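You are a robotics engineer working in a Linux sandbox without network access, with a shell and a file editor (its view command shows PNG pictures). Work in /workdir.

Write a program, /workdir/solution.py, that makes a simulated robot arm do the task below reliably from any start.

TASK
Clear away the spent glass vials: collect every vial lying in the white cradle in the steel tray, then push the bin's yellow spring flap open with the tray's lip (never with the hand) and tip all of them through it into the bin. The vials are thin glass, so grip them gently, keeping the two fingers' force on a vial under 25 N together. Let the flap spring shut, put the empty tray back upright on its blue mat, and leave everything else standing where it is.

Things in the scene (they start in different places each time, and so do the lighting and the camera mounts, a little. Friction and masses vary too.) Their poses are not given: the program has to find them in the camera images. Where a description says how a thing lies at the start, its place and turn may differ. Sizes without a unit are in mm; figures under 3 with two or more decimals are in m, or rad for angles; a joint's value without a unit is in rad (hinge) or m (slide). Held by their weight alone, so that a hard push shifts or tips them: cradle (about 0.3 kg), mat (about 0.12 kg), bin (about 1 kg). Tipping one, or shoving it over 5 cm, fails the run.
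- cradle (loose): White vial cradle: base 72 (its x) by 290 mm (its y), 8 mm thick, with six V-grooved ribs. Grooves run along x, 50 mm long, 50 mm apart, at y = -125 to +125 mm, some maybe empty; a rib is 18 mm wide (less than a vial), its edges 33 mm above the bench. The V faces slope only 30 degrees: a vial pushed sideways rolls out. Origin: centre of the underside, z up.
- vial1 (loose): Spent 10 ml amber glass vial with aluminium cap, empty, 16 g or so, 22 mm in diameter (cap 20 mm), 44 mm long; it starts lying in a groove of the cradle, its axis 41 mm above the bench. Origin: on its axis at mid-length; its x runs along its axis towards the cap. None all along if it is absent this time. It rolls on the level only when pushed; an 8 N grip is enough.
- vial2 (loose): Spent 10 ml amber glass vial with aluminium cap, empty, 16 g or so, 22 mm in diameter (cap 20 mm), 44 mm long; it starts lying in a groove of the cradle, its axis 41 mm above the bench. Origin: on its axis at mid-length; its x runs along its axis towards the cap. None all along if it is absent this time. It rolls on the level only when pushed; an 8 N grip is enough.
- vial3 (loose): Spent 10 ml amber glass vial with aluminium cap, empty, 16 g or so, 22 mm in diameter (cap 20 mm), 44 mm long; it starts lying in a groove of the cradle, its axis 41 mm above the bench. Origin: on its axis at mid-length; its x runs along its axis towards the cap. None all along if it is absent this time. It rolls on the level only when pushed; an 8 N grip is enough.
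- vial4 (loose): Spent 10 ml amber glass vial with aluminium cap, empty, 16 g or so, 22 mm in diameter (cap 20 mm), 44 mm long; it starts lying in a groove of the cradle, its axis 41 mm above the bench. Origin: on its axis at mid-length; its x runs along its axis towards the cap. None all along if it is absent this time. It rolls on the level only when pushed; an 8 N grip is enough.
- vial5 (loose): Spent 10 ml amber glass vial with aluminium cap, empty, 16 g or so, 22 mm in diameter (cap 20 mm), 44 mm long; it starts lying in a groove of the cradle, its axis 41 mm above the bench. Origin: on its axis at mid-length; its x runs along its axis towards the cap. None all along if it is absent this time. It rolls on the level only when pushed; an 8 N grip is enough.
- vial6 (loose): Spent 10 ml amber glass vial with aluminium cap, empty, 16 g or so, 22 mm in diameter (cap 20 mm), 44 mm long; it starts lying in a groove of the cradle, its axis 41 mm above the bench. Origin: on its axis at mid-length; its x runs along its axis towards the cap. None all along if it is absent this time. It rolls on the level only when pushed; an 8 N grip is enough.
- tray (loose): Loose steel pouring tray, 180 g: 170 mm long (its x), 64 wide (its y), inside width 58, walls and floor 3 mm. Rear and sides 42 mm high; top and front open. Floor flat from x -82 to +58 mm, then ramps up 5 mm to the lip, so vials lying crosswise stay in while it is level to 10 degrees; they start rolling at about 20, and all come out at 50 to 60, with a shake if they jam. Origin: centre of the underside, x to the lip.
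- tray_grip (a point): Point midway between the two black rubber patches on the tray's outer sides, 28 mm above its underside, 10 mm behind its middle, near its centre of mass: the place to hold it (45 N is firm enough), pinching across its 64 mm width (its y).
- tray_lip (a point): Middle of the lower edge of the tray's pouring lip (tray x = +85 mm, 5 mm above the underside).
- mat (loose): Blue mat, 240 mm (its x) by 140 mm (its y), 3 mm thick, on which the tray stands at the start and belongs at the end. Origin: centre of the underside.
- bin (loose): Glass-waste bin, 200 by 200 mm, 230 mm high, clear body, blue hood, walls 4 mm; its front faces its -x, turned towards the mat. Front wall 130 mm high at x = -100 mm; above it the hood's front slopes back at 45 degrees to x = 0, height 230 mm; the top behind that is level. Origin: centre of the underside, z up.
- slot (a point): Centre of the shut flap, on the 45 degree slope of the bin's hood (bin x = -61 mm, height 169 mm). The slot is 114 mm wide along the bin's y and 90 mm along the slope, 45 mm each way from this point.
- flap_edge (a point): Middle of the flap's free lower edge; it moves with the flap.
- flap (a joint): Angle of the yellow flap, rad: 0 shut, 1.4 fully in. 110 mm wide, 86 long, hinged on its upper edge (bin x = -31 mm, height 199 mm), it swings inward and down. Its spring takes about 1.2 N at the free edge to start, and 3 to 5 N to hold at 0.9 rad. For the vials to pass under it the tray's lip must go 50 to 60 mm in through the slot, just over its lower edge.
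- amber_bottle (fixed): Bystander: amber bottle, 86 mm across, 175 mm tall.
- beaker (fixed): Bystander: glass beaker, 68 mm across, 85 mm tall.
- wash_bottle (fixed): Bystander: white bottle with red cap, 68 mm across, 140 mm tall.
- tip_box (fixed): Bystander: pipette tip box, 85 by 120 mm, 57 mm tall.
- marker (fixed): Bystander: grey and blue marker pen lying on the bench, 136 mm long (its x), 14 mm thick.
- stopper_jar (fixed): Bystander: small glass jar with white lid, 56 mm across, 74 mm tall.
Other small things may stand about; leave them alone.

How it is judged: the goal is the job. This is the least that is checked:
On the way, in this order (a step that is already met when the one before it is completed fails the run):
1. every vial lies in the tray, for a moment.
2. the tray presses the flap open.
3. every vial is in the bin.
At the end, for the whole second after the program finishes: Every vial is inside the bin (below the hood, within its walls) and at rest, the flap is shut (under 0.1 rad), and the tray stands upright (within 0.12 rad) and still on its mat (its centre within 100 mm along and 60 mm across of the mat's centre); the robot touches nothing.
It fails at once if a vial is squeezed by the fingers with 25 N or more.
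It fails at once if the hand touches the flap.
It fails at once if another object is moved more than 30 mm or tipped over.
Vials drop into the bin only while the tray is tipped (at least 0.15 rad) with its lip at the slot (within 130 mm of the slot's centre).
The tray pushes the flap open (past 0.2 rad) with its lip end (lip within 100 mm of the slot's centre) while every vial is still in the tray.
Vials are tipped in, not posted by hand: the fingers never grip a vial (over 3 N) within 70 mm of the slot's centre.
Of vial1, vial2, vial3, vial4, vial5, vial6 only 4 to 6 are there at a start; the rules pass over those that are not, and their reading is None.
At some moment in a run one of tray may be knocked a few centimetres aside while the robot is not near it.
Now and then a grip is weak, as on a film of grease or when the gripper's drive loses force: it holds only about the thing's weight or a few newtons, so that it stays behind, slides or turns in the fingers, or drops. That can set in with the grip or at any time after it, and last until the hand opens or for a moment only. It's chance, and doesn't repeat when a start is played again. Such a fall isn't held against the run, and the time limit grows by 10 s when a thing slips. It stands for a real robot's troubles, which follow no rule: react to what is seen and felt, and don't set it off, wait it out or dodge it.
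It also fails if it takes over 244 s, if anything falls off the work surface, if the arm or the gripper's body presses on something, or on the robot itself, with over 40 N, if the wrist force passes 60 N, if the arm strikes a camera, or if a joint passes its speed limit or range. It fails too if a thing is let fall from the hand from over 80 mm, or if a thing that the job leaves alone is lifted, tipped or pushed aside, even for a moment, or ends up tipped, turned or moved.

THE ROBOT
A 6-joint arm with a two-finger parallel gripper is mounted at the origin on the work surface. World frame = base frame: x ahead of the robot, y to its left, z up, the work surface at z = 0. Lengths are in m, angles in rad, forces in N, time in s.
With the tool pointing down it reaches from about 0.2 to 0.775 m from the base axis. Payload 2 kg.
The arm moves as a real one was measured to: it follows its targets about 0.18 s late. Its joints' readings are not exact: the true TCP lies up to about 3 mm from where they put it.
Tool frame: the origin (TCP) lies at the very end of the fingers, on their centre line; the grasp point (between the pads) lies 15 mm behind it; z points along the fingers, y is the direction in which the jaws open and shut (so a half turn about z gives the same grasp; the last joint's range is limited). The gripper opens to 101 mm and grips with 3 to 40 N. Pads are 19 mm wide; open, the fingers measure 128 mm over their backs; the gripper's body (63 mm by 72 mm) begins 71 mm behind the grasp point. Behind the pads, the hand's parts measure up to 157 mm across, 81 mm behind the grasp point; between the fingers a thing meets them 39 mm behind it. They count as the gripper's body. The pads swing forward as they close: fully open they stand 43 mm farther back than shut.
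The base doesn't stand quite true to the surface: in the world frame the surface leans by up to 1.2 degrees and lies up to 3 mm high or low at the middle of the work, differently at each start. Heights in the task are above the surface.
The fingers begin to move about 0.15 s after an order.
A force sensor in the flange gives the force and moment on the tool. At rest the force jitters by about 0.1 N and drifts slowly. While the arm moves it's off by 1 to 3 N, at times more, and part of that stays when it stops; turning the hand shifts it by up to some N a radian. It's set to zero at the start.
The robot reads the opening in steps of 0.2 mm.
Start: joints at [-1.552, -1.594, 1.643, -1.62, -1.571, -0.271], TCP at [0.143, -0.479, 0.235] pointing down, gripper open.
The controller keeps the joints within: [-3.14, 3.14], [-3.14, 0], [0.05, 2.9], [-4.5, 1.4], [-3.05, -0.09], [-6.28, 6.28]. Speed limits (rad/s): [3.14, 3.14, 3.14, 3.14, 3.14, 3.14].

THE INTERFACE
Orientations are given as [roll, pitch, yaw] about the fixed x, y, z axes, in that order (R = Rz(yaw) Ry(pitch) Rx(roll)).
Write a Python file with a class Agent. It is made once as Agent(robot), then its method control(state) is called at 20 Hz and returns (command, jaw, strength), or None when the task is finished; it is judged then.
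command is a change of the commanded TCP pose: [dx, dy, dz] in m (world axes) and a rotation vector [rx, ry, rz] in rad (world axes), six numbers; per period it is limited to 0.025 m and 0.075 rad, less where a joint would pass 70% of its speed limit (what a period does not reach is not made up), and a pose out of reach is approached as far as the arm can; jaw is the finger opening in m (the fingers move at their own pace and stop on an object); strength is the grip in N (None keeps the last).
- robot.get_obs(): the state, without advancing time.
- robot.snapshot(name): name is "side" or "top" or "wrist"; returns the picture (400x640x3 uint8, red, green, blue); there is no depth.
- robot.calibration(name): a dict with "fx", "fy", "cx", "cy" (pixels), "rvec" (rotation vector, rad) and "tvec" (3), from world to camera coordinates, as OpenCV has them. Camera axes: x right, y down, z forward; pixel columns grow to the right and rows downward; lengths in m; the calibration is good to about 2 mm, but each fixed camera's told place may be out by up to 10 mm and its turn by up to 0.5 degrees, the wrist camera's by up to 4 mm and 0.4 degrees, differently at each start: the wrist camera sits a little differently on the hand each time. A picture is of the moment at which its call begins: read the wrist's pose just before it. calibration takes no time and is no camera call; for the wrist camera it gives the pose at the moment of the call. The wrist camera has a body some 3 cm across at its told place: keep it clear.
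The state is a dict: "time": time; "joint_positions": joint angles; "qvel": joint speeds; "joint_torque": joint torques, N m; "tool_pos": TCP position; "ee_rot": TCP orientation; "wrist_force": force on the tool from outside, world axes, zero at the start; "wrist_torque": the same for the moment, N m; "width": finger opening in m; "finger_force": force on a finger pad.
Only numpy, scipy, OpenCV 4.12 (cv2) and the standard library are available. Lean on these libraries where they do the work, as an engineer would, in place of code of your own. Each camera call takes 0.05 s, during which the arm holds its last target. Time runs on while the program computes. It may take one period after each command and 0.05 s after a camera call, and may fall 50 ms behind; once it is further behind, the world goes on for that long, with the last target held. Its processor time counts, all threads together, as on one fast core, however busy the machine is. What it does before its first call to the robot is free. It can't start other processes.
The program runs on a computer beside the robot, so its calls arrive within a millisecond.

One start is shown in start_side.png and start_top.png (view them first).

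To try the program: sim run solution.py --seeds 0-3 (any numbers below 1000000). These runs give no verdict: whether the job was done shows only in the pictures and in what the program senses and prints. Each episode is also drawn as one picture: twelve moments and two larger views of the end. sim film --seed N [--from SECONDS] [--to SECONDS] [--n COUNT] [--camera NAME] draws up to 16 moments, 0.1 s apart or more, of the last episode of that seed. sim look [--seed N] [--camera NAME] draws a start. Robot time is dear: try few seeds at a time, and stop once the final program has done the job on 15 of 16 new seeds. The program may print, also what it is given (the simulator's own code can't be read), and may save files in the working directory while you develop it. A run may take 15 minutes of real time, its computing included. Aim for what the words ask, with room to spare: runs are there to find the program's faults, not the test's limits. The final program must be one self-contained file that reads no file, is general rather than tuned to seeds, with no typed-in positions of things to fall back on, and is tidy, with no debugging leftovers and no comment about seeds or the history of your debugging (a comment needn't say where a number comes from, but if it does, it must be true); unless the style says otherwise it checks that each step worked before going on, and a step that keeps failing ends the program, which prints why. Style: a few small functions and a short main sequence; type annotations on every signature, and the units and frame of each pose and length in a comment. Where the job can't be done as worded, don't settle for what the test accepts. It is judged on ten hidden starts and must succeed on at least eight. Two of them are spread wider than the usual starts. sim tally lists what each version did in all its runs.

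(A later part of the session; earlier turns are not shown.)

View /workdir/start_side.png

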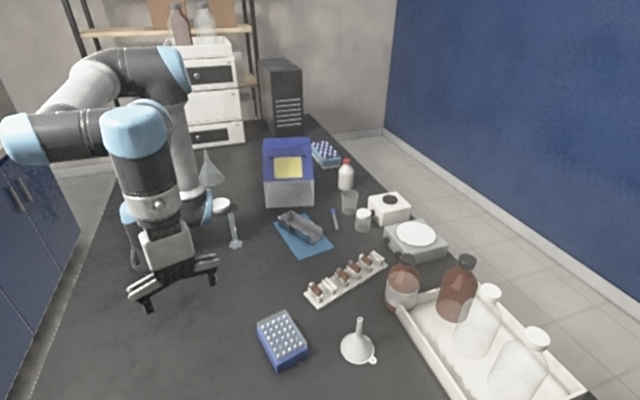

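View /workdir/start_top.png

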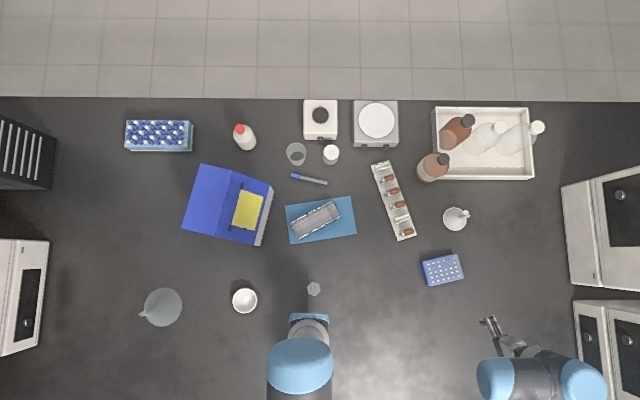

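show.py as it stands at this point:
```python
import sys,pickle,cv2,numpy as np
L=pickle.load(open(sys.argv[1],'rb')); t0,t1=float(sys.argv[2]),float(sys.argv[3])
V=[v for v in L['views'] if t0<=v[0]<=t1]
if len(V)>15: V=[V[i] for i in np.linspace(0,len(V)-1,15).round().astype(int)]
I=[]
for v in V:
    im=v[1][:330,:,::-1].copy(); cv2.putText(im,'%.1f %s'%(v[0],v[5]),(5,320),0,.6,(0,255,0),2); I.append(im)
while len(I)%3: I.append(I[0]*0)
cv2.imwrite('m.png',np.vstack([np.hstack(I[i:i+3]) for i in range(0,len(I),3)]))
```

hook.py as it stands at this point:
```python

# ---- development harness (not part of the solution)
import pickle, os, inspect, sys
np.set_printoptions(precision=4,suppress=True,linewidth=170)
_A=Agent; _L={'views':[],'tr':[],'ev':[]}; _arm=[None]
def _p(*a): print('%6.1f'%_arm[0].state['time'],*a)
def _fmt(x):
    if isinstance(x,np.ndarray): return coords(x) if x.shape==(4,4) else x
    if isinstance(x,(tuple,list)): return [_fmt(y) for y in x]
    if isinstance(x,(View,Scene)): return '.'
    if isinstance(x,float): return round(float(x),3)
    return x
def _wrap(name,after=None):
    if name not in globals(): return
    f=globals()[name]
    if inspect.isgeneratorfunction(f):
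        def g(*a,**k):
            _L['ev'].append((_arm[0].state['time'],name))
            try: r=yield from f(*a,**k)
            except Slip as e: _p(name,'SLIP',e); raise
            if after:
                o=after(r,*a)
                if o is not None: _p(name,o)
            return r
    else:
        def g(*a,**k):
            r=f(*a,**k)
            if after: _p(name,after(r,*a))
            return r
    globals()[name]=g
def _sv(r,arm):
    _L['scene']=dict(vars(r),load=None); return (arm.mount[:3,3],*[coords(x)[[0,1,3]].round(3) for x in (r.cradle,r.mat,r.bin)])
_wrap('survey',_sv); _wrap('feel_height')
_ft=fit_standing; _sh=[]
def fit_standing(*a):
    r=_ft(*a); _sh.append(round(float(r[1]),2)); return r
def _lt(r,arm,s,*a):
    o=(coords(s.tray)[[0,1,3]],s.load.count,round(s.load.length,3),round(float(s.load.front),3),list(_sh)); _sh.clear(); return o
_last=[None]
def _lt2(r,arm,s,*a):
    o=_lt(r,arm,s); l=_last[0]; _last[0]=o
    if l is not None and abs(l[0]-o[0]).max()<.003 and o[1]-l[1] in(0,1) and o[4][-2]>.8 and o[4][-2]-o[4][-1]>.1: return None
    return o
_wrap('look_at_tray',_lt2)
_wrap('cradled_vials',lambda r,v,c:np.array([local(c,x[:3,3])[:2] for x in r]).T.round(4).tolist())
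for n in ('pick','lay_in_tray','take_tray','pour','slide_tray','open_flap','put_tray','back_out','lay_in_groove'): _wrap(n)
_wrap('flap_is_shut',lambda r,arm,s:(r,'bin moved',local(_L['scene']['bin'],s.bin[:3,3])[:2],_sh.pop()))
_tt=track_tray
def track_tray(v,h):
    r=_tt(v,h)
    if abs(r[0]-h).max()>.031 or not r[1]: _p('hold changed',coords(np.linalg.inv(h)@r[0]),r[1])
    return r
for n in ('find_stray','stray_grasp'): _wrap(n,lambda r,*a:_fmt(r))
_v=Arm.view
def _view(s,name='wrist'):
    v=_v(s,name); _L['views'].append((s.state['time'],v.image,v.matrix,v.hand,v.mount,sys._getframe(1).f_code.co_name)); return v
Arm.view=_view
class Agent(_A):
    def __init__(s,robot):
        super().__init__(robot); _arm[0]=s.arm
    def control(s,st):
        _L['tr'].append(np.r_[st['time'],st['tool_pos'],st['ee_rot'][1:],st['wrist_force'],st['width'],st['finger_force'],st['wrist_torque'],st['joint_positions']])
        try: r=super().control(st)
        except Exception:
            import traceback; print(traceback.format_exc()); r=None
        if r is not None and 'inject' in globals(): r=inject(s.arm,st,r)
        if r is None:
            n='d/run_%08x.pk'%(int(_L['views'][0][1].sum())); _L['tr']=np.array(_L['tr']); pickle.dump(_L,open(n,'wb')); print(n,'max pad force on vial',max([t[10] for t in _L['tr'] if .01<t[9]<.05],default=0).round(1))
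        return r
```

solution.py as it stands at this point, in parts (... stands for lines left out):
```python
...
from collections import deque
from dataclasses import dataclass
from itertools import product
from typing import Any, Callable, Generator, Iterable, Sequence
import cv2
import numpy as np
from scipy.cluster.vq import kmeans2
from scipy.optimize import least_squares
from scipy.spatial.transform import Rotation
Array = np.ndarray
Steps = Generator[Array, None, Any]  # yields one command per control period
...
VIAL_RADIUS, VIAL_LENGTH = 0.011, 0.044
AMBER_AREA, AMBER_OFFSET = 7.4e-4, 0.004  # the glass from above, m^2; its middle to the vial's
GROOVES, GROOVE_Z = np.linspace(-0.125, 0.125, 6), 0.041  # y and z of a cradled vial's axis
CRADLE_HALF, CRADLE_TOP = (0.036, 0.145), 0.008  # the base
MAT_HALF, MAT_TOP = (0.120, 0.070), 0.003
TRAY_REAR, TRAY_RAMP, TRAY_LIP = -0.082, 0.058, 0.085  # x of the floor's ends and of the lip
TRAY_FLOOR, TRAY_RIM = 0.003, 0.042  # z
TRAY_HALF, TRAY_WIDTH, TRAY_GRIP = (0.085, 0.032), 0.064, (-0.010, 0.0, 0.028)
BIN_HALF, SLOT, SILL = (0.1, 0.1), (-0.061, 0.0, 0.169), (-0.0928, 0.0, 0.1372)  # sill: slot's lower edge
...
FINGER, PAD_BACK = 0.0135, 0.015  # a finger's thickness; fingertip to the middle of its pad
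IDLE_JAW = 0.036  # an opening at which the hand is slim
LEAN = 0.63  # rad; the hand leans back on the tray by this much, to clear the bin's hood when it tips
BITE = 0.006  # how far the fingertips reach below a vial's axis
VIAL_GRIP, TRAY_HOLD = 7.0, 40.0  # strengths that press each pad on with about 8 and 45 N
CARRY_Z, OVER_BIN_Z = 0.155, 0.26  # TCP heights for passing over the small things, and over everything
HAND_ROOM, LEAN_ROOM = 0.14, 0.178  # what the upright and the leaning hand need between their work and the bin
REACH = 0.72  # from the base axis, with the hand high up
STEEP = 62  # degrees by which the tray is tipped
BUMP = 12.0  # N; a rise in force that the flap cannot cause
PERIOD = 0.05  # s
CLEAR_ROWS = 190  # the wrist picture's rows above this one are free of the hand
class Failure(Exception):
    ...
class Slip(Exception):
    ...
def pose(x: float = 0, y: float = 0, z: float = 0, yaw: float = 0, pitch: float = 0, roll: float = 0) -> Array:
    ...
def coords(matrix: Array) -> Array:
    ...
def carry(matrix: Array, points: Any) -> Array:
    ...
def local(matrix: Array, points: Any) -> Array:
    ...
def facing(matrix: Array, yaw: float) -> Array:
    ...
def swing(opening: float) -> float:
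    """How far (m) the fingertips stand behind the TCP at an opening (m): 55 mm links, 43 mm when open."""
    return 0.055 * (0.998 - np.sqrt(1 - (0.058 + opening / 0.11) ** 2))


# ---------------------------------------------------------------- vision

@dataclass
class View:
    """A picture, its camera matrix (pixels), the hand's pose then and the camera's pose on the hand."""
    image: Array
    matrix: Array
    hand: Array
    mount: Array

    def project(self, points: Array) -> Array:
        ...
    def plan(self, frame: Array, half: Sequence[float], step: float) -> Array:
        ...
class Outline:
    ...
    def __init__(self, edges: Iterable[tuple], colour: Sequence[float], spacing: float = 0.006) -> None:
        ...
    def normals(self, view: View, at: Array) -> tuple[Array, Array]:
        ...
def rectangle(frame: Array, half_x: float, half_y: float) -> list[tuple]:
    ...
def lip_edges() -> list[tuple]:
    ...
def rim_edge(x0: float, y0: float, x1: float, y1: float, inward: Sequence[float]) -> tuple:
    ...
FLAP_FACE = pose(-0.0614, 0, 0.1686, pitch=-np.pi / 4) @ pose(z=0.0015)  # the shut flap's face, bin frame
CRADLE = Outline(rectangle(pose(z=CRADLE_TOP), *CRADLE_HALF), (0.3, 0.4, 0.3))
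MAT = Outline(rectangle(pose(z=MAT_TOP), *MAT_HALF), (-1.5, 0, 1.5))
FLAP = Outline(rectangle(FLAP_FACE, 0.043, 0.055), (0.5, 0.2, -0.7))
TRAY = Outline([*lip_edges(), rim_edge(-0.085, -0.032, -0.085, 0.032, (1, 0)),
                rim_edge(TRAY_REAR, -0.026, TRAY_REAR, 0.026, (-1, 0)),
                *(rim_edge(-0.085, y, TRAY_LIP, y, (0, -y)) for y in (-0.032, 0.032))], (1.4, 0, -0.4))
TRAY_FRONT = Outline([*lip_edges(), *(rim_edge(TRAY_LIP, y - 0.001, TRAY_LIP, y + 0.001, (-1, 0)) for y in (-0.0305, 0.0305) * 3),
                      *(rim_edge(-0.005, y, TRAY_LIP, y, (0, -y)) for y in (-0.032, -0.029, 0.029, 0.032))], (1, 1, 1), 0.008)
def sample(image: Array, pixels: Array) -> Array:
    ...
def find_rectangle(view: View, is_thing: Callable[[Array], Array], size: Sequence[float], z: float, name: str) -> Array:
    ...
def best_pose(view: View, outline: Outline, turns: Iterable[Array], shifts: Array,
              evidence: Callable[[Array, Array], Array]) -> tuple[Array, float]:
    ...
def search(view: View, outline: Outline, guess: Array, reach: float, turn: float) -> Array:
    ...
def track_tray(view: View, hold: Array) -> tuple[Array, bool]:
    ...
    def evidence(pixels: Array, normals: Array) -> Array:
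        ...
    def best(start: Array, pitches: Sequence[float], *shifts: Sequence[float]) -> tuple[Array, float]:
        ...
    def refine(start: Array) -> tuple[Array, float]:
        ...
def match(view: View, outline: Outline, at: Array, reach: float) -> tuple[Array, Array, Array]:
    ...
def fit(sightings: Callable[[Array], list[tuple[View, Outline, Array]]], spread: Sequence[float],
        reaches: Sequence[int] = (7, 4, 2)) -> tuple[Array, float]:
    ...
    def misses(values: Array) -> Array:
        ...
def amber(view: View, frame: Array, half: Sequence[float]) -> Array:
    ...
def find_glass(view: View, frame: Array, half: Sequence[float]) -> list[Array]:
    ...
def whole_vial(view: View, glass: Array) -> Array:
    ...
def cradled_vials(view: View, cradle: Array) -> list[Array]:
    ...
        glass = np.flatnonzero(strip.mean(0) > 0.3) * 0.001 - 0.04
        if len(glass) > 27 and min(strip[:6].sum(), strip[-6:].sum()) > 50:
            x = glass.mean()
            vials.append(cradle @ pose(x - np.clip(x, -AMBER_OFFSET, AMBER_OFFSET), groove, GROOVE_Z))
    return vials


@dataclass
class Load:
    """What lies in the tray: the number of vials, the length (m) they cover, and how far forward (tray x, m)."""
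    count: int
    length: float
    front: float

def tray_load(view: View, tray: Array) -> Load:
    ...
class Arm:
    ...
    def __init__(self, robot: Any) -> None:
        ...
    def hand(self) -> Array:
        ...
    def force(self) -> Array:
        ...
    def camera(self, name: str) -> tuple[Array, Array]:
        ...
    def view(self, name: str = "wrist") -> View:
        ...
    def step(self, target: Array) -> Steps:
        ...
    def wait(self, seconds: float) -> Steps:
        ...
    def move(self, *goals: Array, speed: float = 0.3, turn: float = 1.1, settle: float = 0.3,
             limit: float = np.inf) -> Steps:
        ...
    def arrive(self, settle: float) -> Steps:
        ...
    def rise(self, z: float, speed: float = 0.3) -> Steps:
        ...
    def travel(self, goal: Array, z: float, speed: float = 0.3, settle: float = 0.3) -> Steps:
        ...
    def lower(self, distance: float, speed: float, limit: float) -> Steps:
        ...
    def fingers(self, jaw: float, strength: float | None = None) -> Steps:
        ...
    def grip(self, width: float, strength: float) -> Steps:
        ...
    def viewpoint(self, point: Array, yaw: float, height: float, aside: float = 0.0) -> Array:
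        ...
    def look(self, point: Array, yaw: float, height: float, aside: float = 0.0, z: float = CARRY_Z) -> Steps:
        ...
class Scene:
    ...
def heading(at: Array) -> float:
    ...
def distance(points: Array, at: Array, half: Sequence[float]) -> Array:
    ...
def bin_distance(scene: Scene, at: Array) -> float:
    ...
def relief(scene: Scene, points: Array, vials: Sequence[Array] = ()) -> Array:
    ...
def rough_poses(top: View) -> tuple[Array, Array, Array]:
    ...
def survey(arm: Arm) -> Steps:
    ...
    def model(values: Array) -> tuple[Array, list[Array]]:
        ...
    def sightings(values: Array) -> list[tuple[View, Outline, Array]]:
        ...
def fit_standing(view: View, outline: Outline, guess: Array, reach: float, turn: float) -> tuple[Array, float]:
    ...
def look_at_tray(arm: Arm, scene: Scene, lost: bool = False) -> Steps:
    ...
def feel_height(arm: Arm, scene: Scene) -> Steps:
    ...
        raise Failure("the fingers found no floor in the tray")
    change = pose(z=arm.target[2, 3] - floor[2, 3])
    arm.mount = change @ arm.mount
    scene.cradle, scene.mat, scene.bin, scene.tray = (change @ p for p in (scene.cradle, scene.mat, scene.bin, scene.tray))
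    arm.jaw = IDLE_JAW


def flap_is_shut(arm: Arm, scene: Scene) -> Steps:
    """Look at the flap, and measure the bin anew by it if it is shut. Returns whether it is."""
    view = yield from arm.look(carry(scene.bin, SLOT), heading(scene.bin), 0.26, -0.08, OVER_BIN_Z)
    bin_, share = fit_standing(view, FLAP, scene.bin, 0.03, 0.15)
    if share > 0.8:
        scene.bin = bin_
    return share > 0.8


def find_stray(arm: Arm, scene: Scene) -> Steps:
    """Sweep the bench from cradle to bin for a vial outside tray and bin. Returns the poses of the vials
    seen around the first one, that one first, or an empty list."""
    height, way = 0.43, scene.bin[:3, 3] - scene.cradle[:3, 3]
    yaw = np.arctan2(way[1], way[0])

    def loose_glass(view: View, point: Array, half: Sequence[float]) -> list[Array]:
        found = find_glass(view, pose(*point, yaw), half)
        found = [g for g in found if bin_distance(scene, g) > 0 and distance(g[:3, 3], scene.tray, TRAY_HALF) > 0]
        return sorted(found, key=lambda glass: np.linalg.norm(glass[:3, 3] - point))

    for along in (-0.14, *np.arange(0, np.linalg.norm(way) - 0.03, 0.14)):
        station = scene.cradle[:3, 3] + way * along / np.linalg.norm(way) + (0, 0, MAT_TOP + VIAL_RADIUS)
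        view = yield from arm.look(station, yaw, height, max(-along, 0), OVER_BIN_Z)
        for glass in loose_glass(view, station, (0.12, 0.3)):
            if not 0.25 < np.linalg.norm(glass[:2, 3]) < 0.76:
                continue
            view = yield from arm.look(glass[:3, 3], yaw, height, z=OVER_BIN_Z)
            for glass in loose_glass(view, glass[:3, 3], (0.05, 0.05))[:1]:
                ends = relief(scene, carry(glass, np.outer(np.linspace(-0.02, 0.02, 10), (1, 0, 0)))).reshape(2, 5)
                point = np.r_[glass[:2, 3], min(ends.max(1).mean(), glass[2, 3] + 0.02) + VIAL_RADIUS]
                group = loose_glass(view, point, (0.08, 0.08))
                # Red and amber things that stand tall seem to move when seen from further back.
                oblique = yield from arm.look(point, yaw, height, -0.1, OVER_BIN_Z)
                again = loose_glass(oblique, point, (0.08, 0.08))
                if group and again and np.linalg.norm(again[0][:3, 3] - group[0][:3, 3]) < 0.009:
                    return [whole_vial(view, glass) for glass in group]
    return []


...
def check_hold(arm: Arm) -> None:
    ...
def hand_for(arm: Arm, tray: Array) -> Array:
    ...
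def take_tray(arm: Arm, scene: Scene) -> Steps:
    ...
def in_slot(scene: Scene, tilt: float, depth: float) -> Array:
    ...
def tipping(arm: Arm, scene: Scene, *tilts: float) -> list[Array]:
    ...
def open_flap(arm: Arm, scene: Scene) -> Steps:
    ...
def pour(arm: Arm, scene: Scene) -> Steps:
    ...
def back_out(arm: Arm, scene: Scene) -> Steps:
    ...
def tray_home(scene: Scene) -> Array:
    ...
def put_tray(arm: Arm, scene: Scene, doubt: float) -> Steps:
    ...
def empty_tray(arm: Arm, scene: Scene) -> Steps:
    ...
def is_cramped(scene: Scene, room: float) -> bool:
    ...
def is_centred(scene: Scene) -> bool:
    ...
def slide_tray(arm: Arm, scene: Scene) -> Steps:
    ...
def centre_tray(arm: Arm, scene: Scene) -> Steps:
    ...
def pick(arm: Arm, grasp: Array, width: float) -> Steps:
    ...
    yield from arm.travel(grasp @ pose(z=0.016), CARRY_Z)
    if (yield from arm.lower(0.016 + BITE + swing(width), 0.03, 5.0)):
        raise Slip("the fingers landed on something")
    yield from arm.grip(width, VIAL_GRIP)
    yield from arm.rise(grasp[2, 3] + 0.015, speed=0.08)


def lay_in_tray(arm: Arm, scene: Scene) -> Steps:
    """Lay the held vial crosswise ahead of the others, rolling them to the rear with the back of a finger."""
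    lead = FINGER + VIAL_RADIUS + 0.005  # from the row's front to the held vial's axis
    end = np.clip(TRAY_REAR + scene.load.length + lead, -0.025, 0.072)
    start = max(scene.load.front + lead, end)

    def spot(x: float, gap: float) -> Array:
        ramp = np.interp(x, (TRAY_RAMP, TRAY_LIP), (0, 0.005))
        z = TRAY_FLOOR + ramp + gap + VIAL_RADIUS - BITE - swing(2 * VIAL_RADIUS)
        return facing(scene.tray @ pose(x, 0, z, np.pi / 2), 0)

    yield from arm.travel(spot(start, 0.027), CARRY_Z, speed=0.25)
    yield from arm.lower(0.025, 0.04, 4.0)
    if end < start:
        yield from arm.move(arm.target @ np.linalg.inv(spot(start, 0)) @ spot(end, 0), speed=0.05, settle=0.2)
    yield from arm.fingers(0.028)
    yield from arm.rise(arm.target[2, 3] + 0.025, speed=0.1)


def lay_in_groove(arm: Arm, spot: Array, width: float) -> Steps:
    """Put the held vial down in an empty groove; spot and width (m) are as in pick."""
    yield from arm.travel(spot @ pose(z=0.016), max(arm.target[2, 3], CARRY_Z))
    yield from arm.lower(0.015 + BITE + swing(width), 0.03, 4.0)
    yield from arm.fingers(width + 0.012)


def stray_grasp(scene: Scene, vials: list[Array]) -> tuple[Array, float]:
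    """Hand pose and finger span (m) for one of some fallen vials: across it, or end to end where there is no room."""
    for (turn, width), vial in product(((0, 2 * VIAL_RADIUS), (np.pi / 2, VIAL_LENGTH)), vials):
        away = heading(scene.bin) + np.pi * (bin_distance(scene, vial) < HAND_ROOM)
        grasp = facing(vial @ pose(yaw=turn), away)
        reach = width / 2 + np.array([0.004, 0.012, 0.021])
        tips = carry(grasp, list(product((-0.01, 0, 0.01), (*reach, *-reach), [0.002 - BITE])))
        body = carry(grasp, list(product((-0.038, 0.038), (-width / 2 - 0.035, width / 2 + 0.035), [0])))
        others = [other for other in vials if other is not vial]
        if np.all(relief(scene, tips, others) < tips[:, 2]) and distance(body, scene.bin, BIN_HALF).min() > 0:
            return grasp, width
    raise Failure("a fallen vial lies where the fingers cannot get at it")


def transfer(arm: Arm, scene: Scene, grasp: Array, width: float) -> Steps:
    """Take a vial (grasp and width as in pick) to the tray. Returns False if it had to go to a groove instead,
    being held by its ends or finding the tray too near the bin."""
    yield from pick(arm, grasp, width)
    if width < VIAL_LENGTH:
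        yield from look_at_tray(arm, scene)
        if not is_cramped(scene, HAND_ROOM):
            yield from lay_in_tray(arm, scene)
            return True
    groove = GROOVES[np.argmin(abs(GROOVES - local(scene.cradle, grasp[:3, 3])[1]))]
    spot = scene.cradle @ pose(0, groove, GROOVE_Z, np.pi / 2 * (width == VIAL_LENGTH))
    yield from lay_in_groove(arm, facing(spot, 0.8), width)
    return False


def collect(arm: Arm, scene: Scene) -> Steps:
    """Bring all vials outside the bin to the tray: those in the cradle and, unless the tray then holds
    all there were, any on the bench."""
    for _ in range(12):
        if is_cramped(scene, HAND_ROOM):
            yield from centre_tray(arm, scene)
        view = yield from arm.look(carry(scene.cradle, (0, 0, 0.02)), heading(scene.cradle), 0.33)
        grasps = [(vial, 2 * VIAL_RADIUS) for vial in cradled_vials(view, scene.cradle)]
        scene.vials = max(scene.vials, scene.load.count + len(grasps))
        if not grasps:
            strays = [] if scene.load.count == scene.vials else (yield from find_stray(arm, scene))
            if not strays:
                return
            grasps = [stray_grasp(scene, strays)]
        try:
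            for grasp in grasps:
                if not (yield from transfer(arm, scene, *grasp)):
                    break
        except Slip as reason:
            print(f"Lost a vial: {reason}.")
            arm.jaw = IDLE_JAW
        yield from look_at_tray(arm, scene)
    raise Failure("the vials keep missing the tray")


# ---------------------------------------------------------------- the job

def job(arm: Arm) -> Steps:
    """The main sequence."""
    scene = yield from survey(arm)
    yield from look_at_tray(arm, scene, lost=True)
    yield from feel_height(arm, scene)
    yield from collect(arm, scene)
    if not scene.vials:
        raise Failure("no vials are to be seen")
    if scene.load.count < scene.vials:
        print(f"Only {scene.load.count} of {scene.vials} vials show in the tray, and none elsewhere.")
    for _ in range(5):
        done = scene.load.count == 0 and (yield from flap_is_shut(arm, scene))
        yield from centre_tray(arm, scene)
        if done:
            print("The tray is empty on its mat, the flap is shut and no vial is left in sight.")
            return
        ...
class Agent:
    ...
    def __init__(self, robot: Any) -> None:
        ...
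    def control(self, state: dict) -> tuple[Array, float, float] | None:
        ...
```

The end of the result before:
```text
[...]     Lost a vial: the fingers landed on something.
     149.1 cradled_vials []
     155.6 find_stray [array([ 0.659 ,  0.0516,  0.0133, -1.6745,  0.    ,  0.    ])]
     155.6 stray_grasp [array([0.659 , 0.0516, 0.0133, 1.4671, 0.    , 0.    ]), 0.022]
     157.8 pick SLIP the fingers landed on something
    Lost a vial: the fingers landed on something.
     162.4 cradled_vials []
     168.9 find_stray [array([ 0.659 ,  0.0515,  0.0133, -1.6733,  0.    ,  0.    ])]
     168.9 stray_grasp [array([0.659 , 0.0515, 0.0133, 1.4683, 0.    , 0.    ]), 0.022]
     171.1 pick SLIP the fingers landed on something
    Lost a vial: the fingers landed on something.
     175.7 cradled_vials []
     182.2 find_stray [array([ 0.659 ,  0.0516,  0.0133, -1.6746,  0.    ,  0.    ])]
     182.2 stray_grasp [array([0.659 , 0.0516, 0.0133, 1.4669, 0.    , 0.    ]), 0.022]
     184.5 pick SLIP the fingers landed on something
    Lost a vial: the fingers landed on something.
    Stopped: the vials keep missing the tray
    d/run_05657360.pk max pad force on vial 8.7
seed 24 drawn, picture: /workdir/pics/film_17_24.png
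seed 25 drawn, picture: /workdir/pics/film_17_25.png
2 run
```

```bash
cd /workdir; python3 show.py d/run_053dbbe1.pk 66 101; cp m.png m2.png; python3 show.py d/run_05657360.pk 80 89.5; python3 - <<'E'
import pickle,numpy as np
np.set_printoptions(precision=4,suppress=True,linewidth=170)
T=pickle.load(open('d/run_053dbbe1.pk','rb'))['tr']; i=np.argmax(T[:,10]*((T[:,9]>.01)&(T[:,9]<.05))); print(T[i-8:i+8][:,[0,1,2,3,6,7,8,9,10]])
E
```

View /workdir/m2.png

View /workdir/m.png

```text
[[135.0333   0.6162  -0.0739   0.0222   3.5633  -2.9865  -0.2042   0.0359   0.    ]
 [135.0833   0.6162  -0.0739   0.0207   3.8547  -3.3715  -0.0803   0.0359   0.    ]
 [135.1333   0.6162  -0.0739   0.0192   3.9153  -3.086    0.2326   0.0359   0.    ]
 [135.1833   0.6162  -0.0739   0.0177   3.0895  -3.0619  -0.0912   0.0359   0.    ]
 [135.2333   0.6162  -0.0739   0.0162   3.5564  -3.1572   0.7556   0.0359   0.    ]
 [135.2833   0.6162  -0.0739   0.0147   3.5599  -2.6293   0.7002   0.0359   0.    ]
 [135.3333   0.6162  -0.0739   0.0132   3.9204  -2.6746   0.4907   0.0359   0.    ]
 [135.3833   0.6162  -0.0739   0.0118  -1.6245  -1.8235  20.8499   0.0361  10.382 ]
 [135.4333   0.6166  -0.0741   0.0115  -9.4996  -0.7621  36.5874   0.0365  17.5971]
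 [135.4833   0.6167  -0.0743   0.0115  -7.7606  -1.5901  30.8171   0.037   14.965 ]
 [135.5333   0.6166  -0.0742   0.012   -3.6086  -1.2517  15.0655   0.0365   7.2845]
 [135.5833   0.6162  -0.0739   0.0129   3.2635  -2.7552  -0.1822   0.0361   0.    ]
 [135.6333   0.616   -0.0739   0.0155   3.238   -2.3985  -0.5537   0.0359   0.    ]
 [135.6833   0.6159  -0.0738   0.0202   3.2988  -3.3244  -1.1969   0.0359   0.    ]
 [135.7333   0.616   -0.0739   0.0269   4.3714  -2.9155  -1.5486   0.0359   0.    ]
 [135.7833   0.616   -0.0739   0.0359   3.7643  -3.4725  -0.6669   0.0359   0.    ]]
```

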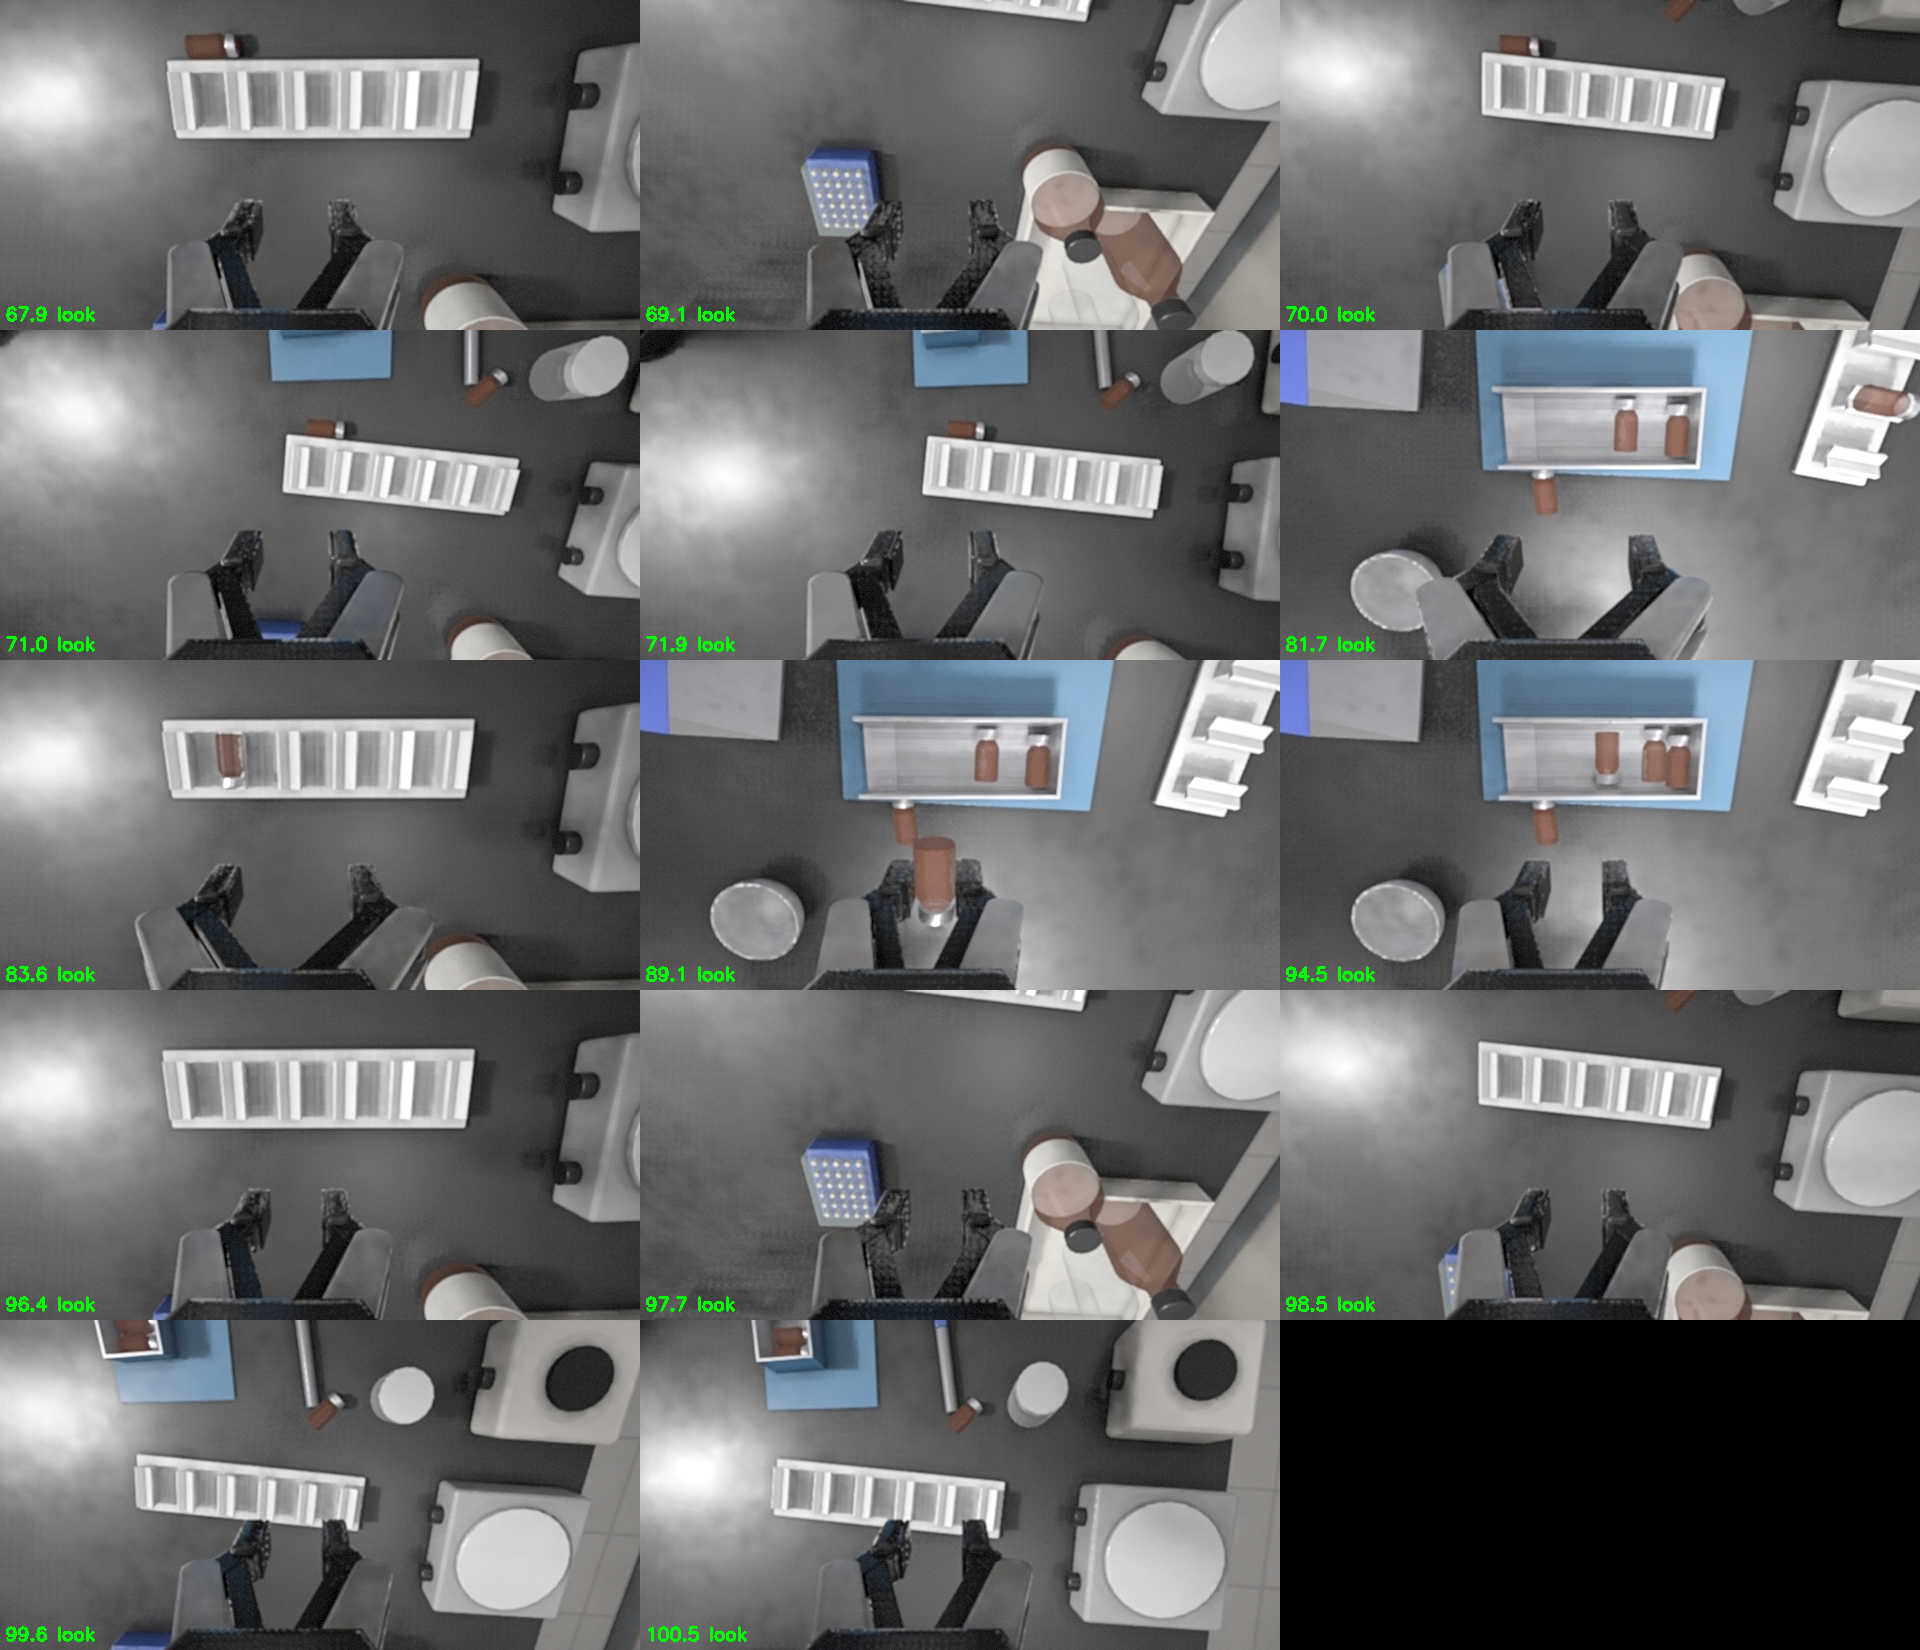

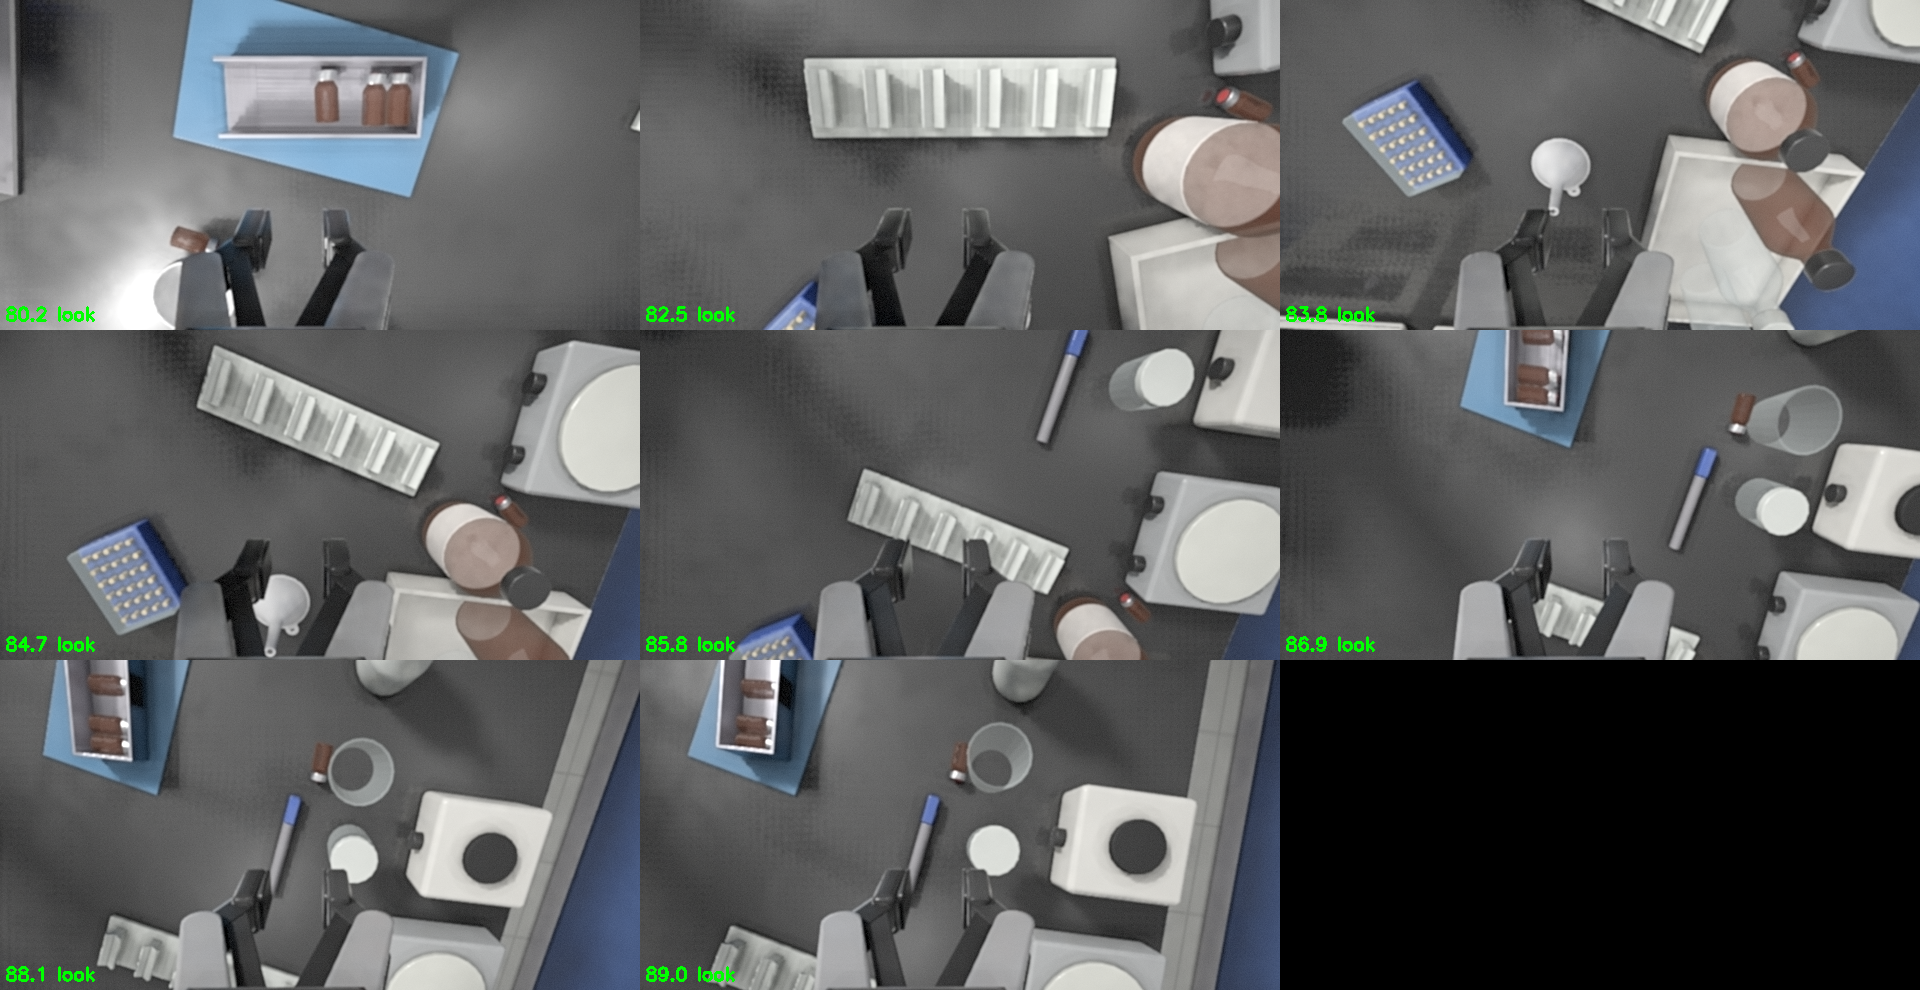

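```bash
cd /workdir; python3 - <<'E'
s=open('solution.py').read()
def cut(a,b,new):
    global s
    i=s.index(a); j=s.index(b,i) if b else len(s); s=s[:i]+new+s[j:]
def rep(a,b):
    global s
    assert s.count(a)==1,(a,s.count(a)); s=s.replace(a,b)
rep('''Returns the poses of the vials
    seen around the first one, that one first, or an empty list."""''','''Returns a view from straight
    over the first one and the poses of all the vials there, or None."""''')
rep("                    return [whole_vial(view, glass) for glass in group]\n    return []","                    return view, [whole_vial(view, glass) for glass in group]\n    return None")
rep("< 0.76:","< 0.78:")
rep("@dataclass\nclass Load",'''def clutter(view: View, grasp: Array, width: float) -> float:
    """Share of the ground under the open fingers that shows edges; grasp is the hand's pose, width (m) the vial's."""
    shade = cv2.GaussianBlur(view.plan(grasp, (0.014, width / 2 + 0.028), 0.001).astype(np.float32), (0, 0), 1.2)
    slope = np.hypot(*np.gradient(shade, axis=(0, 1))).max(2)
    return float(np.mean(np.vstack([slope[:23], slope[-23:]]) > 4))


@dataclass
class Load''')
cut("def pick(","def lay_in_tray(",'''def pick(arm: Arm, grasp: Array, width: float, blind: bool = False) -> Steps:
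    """Take a vial; grasp is the hand's pose with the TCP on the vial's axis, width (m) what the fingers span.
    With blind, unknown things may stand in the way, and the hand feels its way down."""
    arm.jaw, arm.strength = width + 0.014, VIAL_GRIP
    stages = [(0.08, 0.025), (0.014, 0.012)] if blind else [(0.014, 0.022)]  # (height over the axis, speed)
    yield from arm.travel(pose(z=stages[0][0]) @ grasp, max(arm.target[2, 3], CARRY_Z) if blind else CARRY_Z)
    for (top, speed), bottom in zip(stages, [*(height for height, _ in stages[1:]), -BITE - swing(width)]):
        if (yield from arm.lower(top - bottom, speed, 4.5)):
            raise Slip("the fingers landed on something")
    yield from arm.grip(width, VIAL_GRIP)
    yield from arm.rise(grasp[2, 3] + 0.015, speed=0.08)


''')
rep("arm.lower(0.025, 0.04, 4.0)","arm.lower(0.025, 0.03, 4.0)")
cut("def lay_in_groove(","# ---------------------------------------------------------------- the job",'''def lay_in_groove(arm: Arm, spot: Array, width: float) -> Steps:
    """Put the held vial down in an empty groove; spot and width (m) are like pick's grasp and width."""
    yield from arm.travel(pose(z=0.014) @ spot, CARRY_Z)
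    yield from arm.lower(0.013 + BITE + swing(width), 0.022, 4.0)
    yield from arm.fingers(width + 0.012)


def stray_grasps(scene: Scene, view: View, vials: list[Array]) -> list[tuple[Array, Array, float]]:
    """Ways to take one of some fallen vials, the clearest first, as (vial's pose, hand's pose, finger span in m):
    across its middle, across it nearer an end, or end to end."""
    ways = [(0, 0, 2 * VIAL_RADIUS), (0, np.pi / 2, VIAL_LENGTH), (-0.011, 0, 2 * VIAL_RADIUS), (0.008, 0, 2 * VIAL_RADIUS)]
    found = []
    for vial, (shift, turn, width) in product(vials, ways):
        away = heading(scene.bin) + np.pi * (bin_distance(scene, vial) < HAND_ROOM)  # for the camera's sake
        grasp = facing(vial @ pose(shift, yaw=turn), away)
        reach = width / 2 + np.array([0.007, 0.014, 0.021])
        tips = carry(grasp, list(product((-0.011, 0, 0.011), (*reach, *-reach), [-BITE])))
        body = carry(grasp, list(product((-0.038, 0.038), (-width / 2 - 0.035, width / 2 + 0.035), [0])))
        others = [other for other in vials if other is not vial]
        if np.all(relief(scene, tips, others) < tips[:, 2]) and distance(body, scene.bin, BIN_HALF).min() > 0:
            found.append((clutter(view, grasp, width) + 6 * abs(shift), vial, grasp, width))
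    return [way[1:] for way in sorted(found, key=lambda way: way[0])]


def rescue(arm: Arm, scene: Scene, view: View, vials: list[Array], tried: list[Array]) -> Steps:
    """Put one of some fallen vials back in the empty cradle, by a grasp that is not among those tried."""
    for vial, grasp, width in stray_grasps(scene, view, vials):
        if not any(abs(grasp - old)[:3, 3].max() < 0.004 and abs(grasp[:3, 0] @ old[:3, 0]) > 0.9 for old in tried):
            tried.append(grasp)
            yield from pick(arm, grasp, width, blind=True)
            spot = scene.cradle @ pose(0, GROOVES[2], GROOVE_Z) @ np.linalg.inv(vial) @ grasp
            turned = scene.cradle @ pose(0, GROOVES[2], GROOVE_Z, np.pi) @ np.linalg.inv(vial) @ grasp
            yield from lay_in_groove(arm, min(spot, turned, key=lambda at: abs(heading(at))), width)
            return
    raise Failure("a fallen vial lies where the fingers cannot get at it")


def transfer(arm: Arm, scene: Scene, vials: list[Array]) -> Steps:
    """Take the cradled vials at these poses to the tray. If the tray is found too near the bin, put the vial back."""
    for vial in vials:
        yield from pick(arm, vial, 2 * VIAL_RADIUS)
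        yield from look_at_tray(arm, scene)
        if is_cramped(scene, HAND_ROOM):
            yield from lay_in_groove(arm, vial, 2 * VIAL_RADIUS)
            return
        yield from lay_in_tray(arm, scene)


def collect(arm: Arm, scene: Scene) -> Steps:
    """Bring all vials outside the bin to the tray: those in the cradle and, unless the tray then holds
    all there were, any on the bench."""
    tried: list[Array] = []
    for _ in range(16):
        if is_cramped(scene, HAND_ROOM):
            yield from centre_tray(arm, scene)
        vials = yield from look_at_cradle(arm, scene)
        scene.vials = max(scene.vials, scene.load.count + len(vials))
        try:
            if vials:
                yield from transfer(arm, scene, vials)
            elif scene.load.count < scene.vials and (strays := (yield from find_stray(arm, scene))):
                yield from rescue(arm, scene, *strays, tried)
            else:
                return
        except Slip as reason:
            print(f"Missed a vial: {reason}.")
        yield from arm.rise(0.1)
        arm.jaw = IDLE_JAW
        if vials:
            yield from look_at_tray(arm, scene)
    raise Failure("the vials keep missing the tray")


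''')
rep("def flap_is_shut(",'''def look_at_cradle(arm: Arm, scene: Scene) -> Steps:
    """Measure the cradle anew from straight above. Returns the poses of the vials in its grooves."""
    view = yield from arm.look(carry(scene.cradle, (0, 0, 0.02)), heading(scene.cradle), 0.33)
    scene.cradle, share = fit_standing(view, CRADLE, scene.cradle, 0.015, 0.05)
    if share < 0.5:
        raise Failure("the cradle is not where it was")
    return cradled_vials(view, scene.cradle)


def flap_is_shut(''')
rep("                yield from rescue(arm, scene, *strays, tried)\n","                yield from rescue(arm, scene, *strays, tried)\n")
open('solution.py','w').write(s)
h=open('hook.py').read()
h=h.replace("for n in ('find_stray','stray_grasp'): _wrap(n,lambda r,*a:_fmt(r))","""_wrap('find_stray',lambda r,*a:r and [coords(x)[:4] for x in r[1]])
_wrap('stray_grasps',lambda r,s,v,*a:[(coords(g)[[0,1,3]].round(3).tolist(),w,round(clutter(v,g,w),2)) for _,g,w in r])
_wrap('look_at_cradle',lambda r,arm,s:(_sh.pop(),local(_L['scene']['cradle'],s.cradle[:3,3])[:2],len(r)))""")
h=h.replace("_wrap('cradled_vials'","#")
open('hook.py','w').write(h)
E
(cat solution.py hook.py; sed 's/__PLAN__/{1:0.75,3:1.4,5:2.2}/' injv.py) > dev.py; sim run dev.py --seeds 24; (cat solution.py hook.py; sed 's/__PLAN__/{2:1.3}/' injv.py) > dev.py; sim run dev.py --seeds 25-26
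```

```text
seed 24: ran (109.0 s, 1.3 s of it while the program computed)
  peaks (forces smoothed over 0.04 s; joint_speed as a share of its limit): {'wrist_N': 14.43, 'joint_speed': 0.5}
  printed:
      13.6 survey (array([ 0.0774, -0.0136,  0.1731]), array([ 0.531, -0.182,  1.532]), array([0.426, 0.046, 1.663]), array([0.5  , 0.312, 1.498]))
      16.0 look_at_tray (array([0.4438, 0.0371, 1.6937]), 0, 0.0, -0.082, [1.0, 0.7, 0.98, 0.78])
      21.4 look_at_cradle (0.96, array([-0.0004, -0.0005]), 5)
      25.4 INJECT drop at [ 0.6554 -0.1883  0.0658]
      26.0 look_at_tray SLIP it left the fingers
    Missed a vial: it left the fingers.
      29.4 look_at_cradle (0.93, array([-0.0004, -0.0009]), 4)
      44.2 INJECT drop at [ 0.4814 -0.1401  0.1547]
      44.8 look_at_tray SLIP it left the fingers
    Missed a vial: it left the fingers.
      46.5 look_at_tray (array([0.398 , 0.0541, 1.7109]), 1, 0.021, 0.001, [0.89, 0.66, 0.98, 0.78])
      48.5 look_at_cradle (0.93, array([-0.0004, -0.0008]), 2)
      65.8 INJECT drop at [0.3525 0.0034 0.1554]
      66.5 lay_in_tray SLIP it left the fingers
    Missed a vial: it left the fingers.
      69.0 look_at_cradle (0.97, array([-0.0004, -0.0006]), 0)
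      73.0 find_stray [array([ 0.6371, -0.1685,  0.0207, -1.679 ])]
      73.0 stray_grasps [([0.637, -0.169, 3.033], 0.044, 0.17)]
      90.4 look_at_cradle (1.0, array([-0.0003, -0.0042]), 1)
     103.7 look_at_cradle (1.0, array([-0.0004, -0.0041]), 0)
     107.7 find_stray [array([ 0.4354, -0.1264,  0.0085, -3.035 ])]
     107.7 stray_grasps []
    Stopped: a fallen vial lies where the fingers cannot get at it
    d/run_053dbbe1.pk max pad force on vial 10.4
seed 24 drawn, picture: /workdir/pics/film_18_24.png
1 run
seed 25: ran (190.68 s, 2.58 s of it while the program computed)
  peaks (forces smoothed over 0.04 s; joint_speed as a share of its limit): {'wrist_N': 18.08, 'joint_speed': 0.6}
  printed:
      15.0 survey (array([ 0.0834, -0.0126,  0.1704]), array([ 0.53 , -0.265,  1.316]), array([0.416, 0.114, 1.347]), array([0.43 , 0.484, 1.387]))
      17.6 look_at_tray (array([0.4138, 0.1069, 1.6063]), 0, 0.0, -0.082, [1.0, 0.81, 0.98, 0.77])
      23.3 look_at_cradle (0.96, array([-0.0002, -0.0003]), 6)
      38.7 INJECT drop at [ 0.5742 -0.2424  0.1543]
      39.3 look_at_tray SLIP it left the fingers
    Missed a vial: it left the fingers.
      42.8 look_at_cradle (0.97, array([-0.0002, -0.0005]), 4)
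      46.3 pick SLIP it left the fingers
    Missed a vial: it left the fingers.
      51.2 look_at_cradle (0.97, array([-0.0002, -0.0005]), 4)
      54.7 pick SLIP it left the fingers
    Missed a vial: it left the fingers.
      59.6 look_at_cradle (0.97, array([-0.0002, -0.0005]), 4)
     107.4 look_at_cradle (1.0, array([-0.0002, -0.0003]), 0)
     112.7 find_stray [array([ 0.6121, -0.0091,  0.0133, -1.765 ])]
     112.7 stray_grasps [([0.612, -0.009, 2.947], 0.044, 0.09), ([0.612, -0.009, 1.377], 0.022, 0.22), ([0.614, 0.002, 1.377], 0.022, 0.21), ([0.611, -0.017, 1.377], 0.022, 0.23)]
     130.1 look_at_cradle (1.0, array([-0.0002,  0.0002]), 1)
     144.0 look_at_cradle (1.0, array([-0.0003,  0.0001]), 0)
     164.7 hold changed [-0.0031 -0.      0.0019 -0.      0.11    0.    ] True
     176.0 look_at_tray (array([0.4141, 0.1152, 1.3535]), 0, 0.0, -0.082, [0.98, 0.73])
     178.3 look_at_cradle (1.0, array([-0.0003,  0.0002]), 0)
     187.1 flap_is_shut (np.True_, 'bin moved', array([ 0.0048, -0.0002]), 1.0)
    The tray is empty on its mat, the flap is shut and no vial is left in sight.
    d/run_05657360.pk max pad force on vial 9.0
seed 26: ran (170.87 s, 1.57 s of it while the program computed)
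  peaks (forces smoothed over 0.04 s; joint_speed as a share of its limit): {'wrist_N': 16.08, 'joint_speed': 0.49}
  printed:
      13.5 survey (array([ 0.0829, -0.0117,  0.1711]), array([ 0.557, -0.212,  1.394]), array([0.504, 0.015, 1.732]), array([0.503, 0.299, 1.488]))
      16.7 look_at_tray (array([0.5612, 0.0005, 1.6808]), 0, 0.0, -0.082, [0.6, 0.65, 0.67, 0.99, 0.97, 0.77])
      22.2 look_at_cradle (0.93, array([-0.0003, -0.0003]), 6)
      37.1 INJECT drop at [ 0.6129 -0.1936  0.1534]
      37.7 look_at_tray SLIP it left the fingers
    Missed a vial: it left the fingers.
      40.4 look_at_cradle (0.93, array([-0.0005, -0.0009]), 4)
      87.5 look_at_cradle (1.0, array([-0.0005, -0.0004]), 0)
      91.6 find_stray [array([ 0.6827, -0.1841,  0.0102,  2.9505])]
      91.6 stray_grasps [([0.683, -0.184, 1.38], 0.044, 0.15)]
     106.8 look_at_cradle (1.0, array([-0.0003, -0.0003]), 1)
     120.0 look_at_cradle (1.0, array([-0.0004, -0.0004]), 0)
     130.4 look_at_tray (array([0.5039, 0.0085, 1.7298]), 6, 0.132, 0.067, [0.98, 0.78])
     159.2 look_at_tray (array([0.503 , 0.0094, 1.7328]), 0, 0.0, -0.082, [0.99, 0.77])
     161.0 look_at_cradle (1.0, array([-0.0005, -0.0004]), 0)
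     167.5 flap_is_shut (np.True_, 'bin moved', array([ 0.008 , -0.0007]), 1.0)
    The tray is empty on its mat, the flap is shut and no vial is left in sight.
    d/run_055d31f2.pk max pad force on vial 9.7
seed 25 drawn, picture: /workdir/pics/film_20_25.png
seed 26 drawn, picture: /workdir/pics/film_20_26.png
2 run
```

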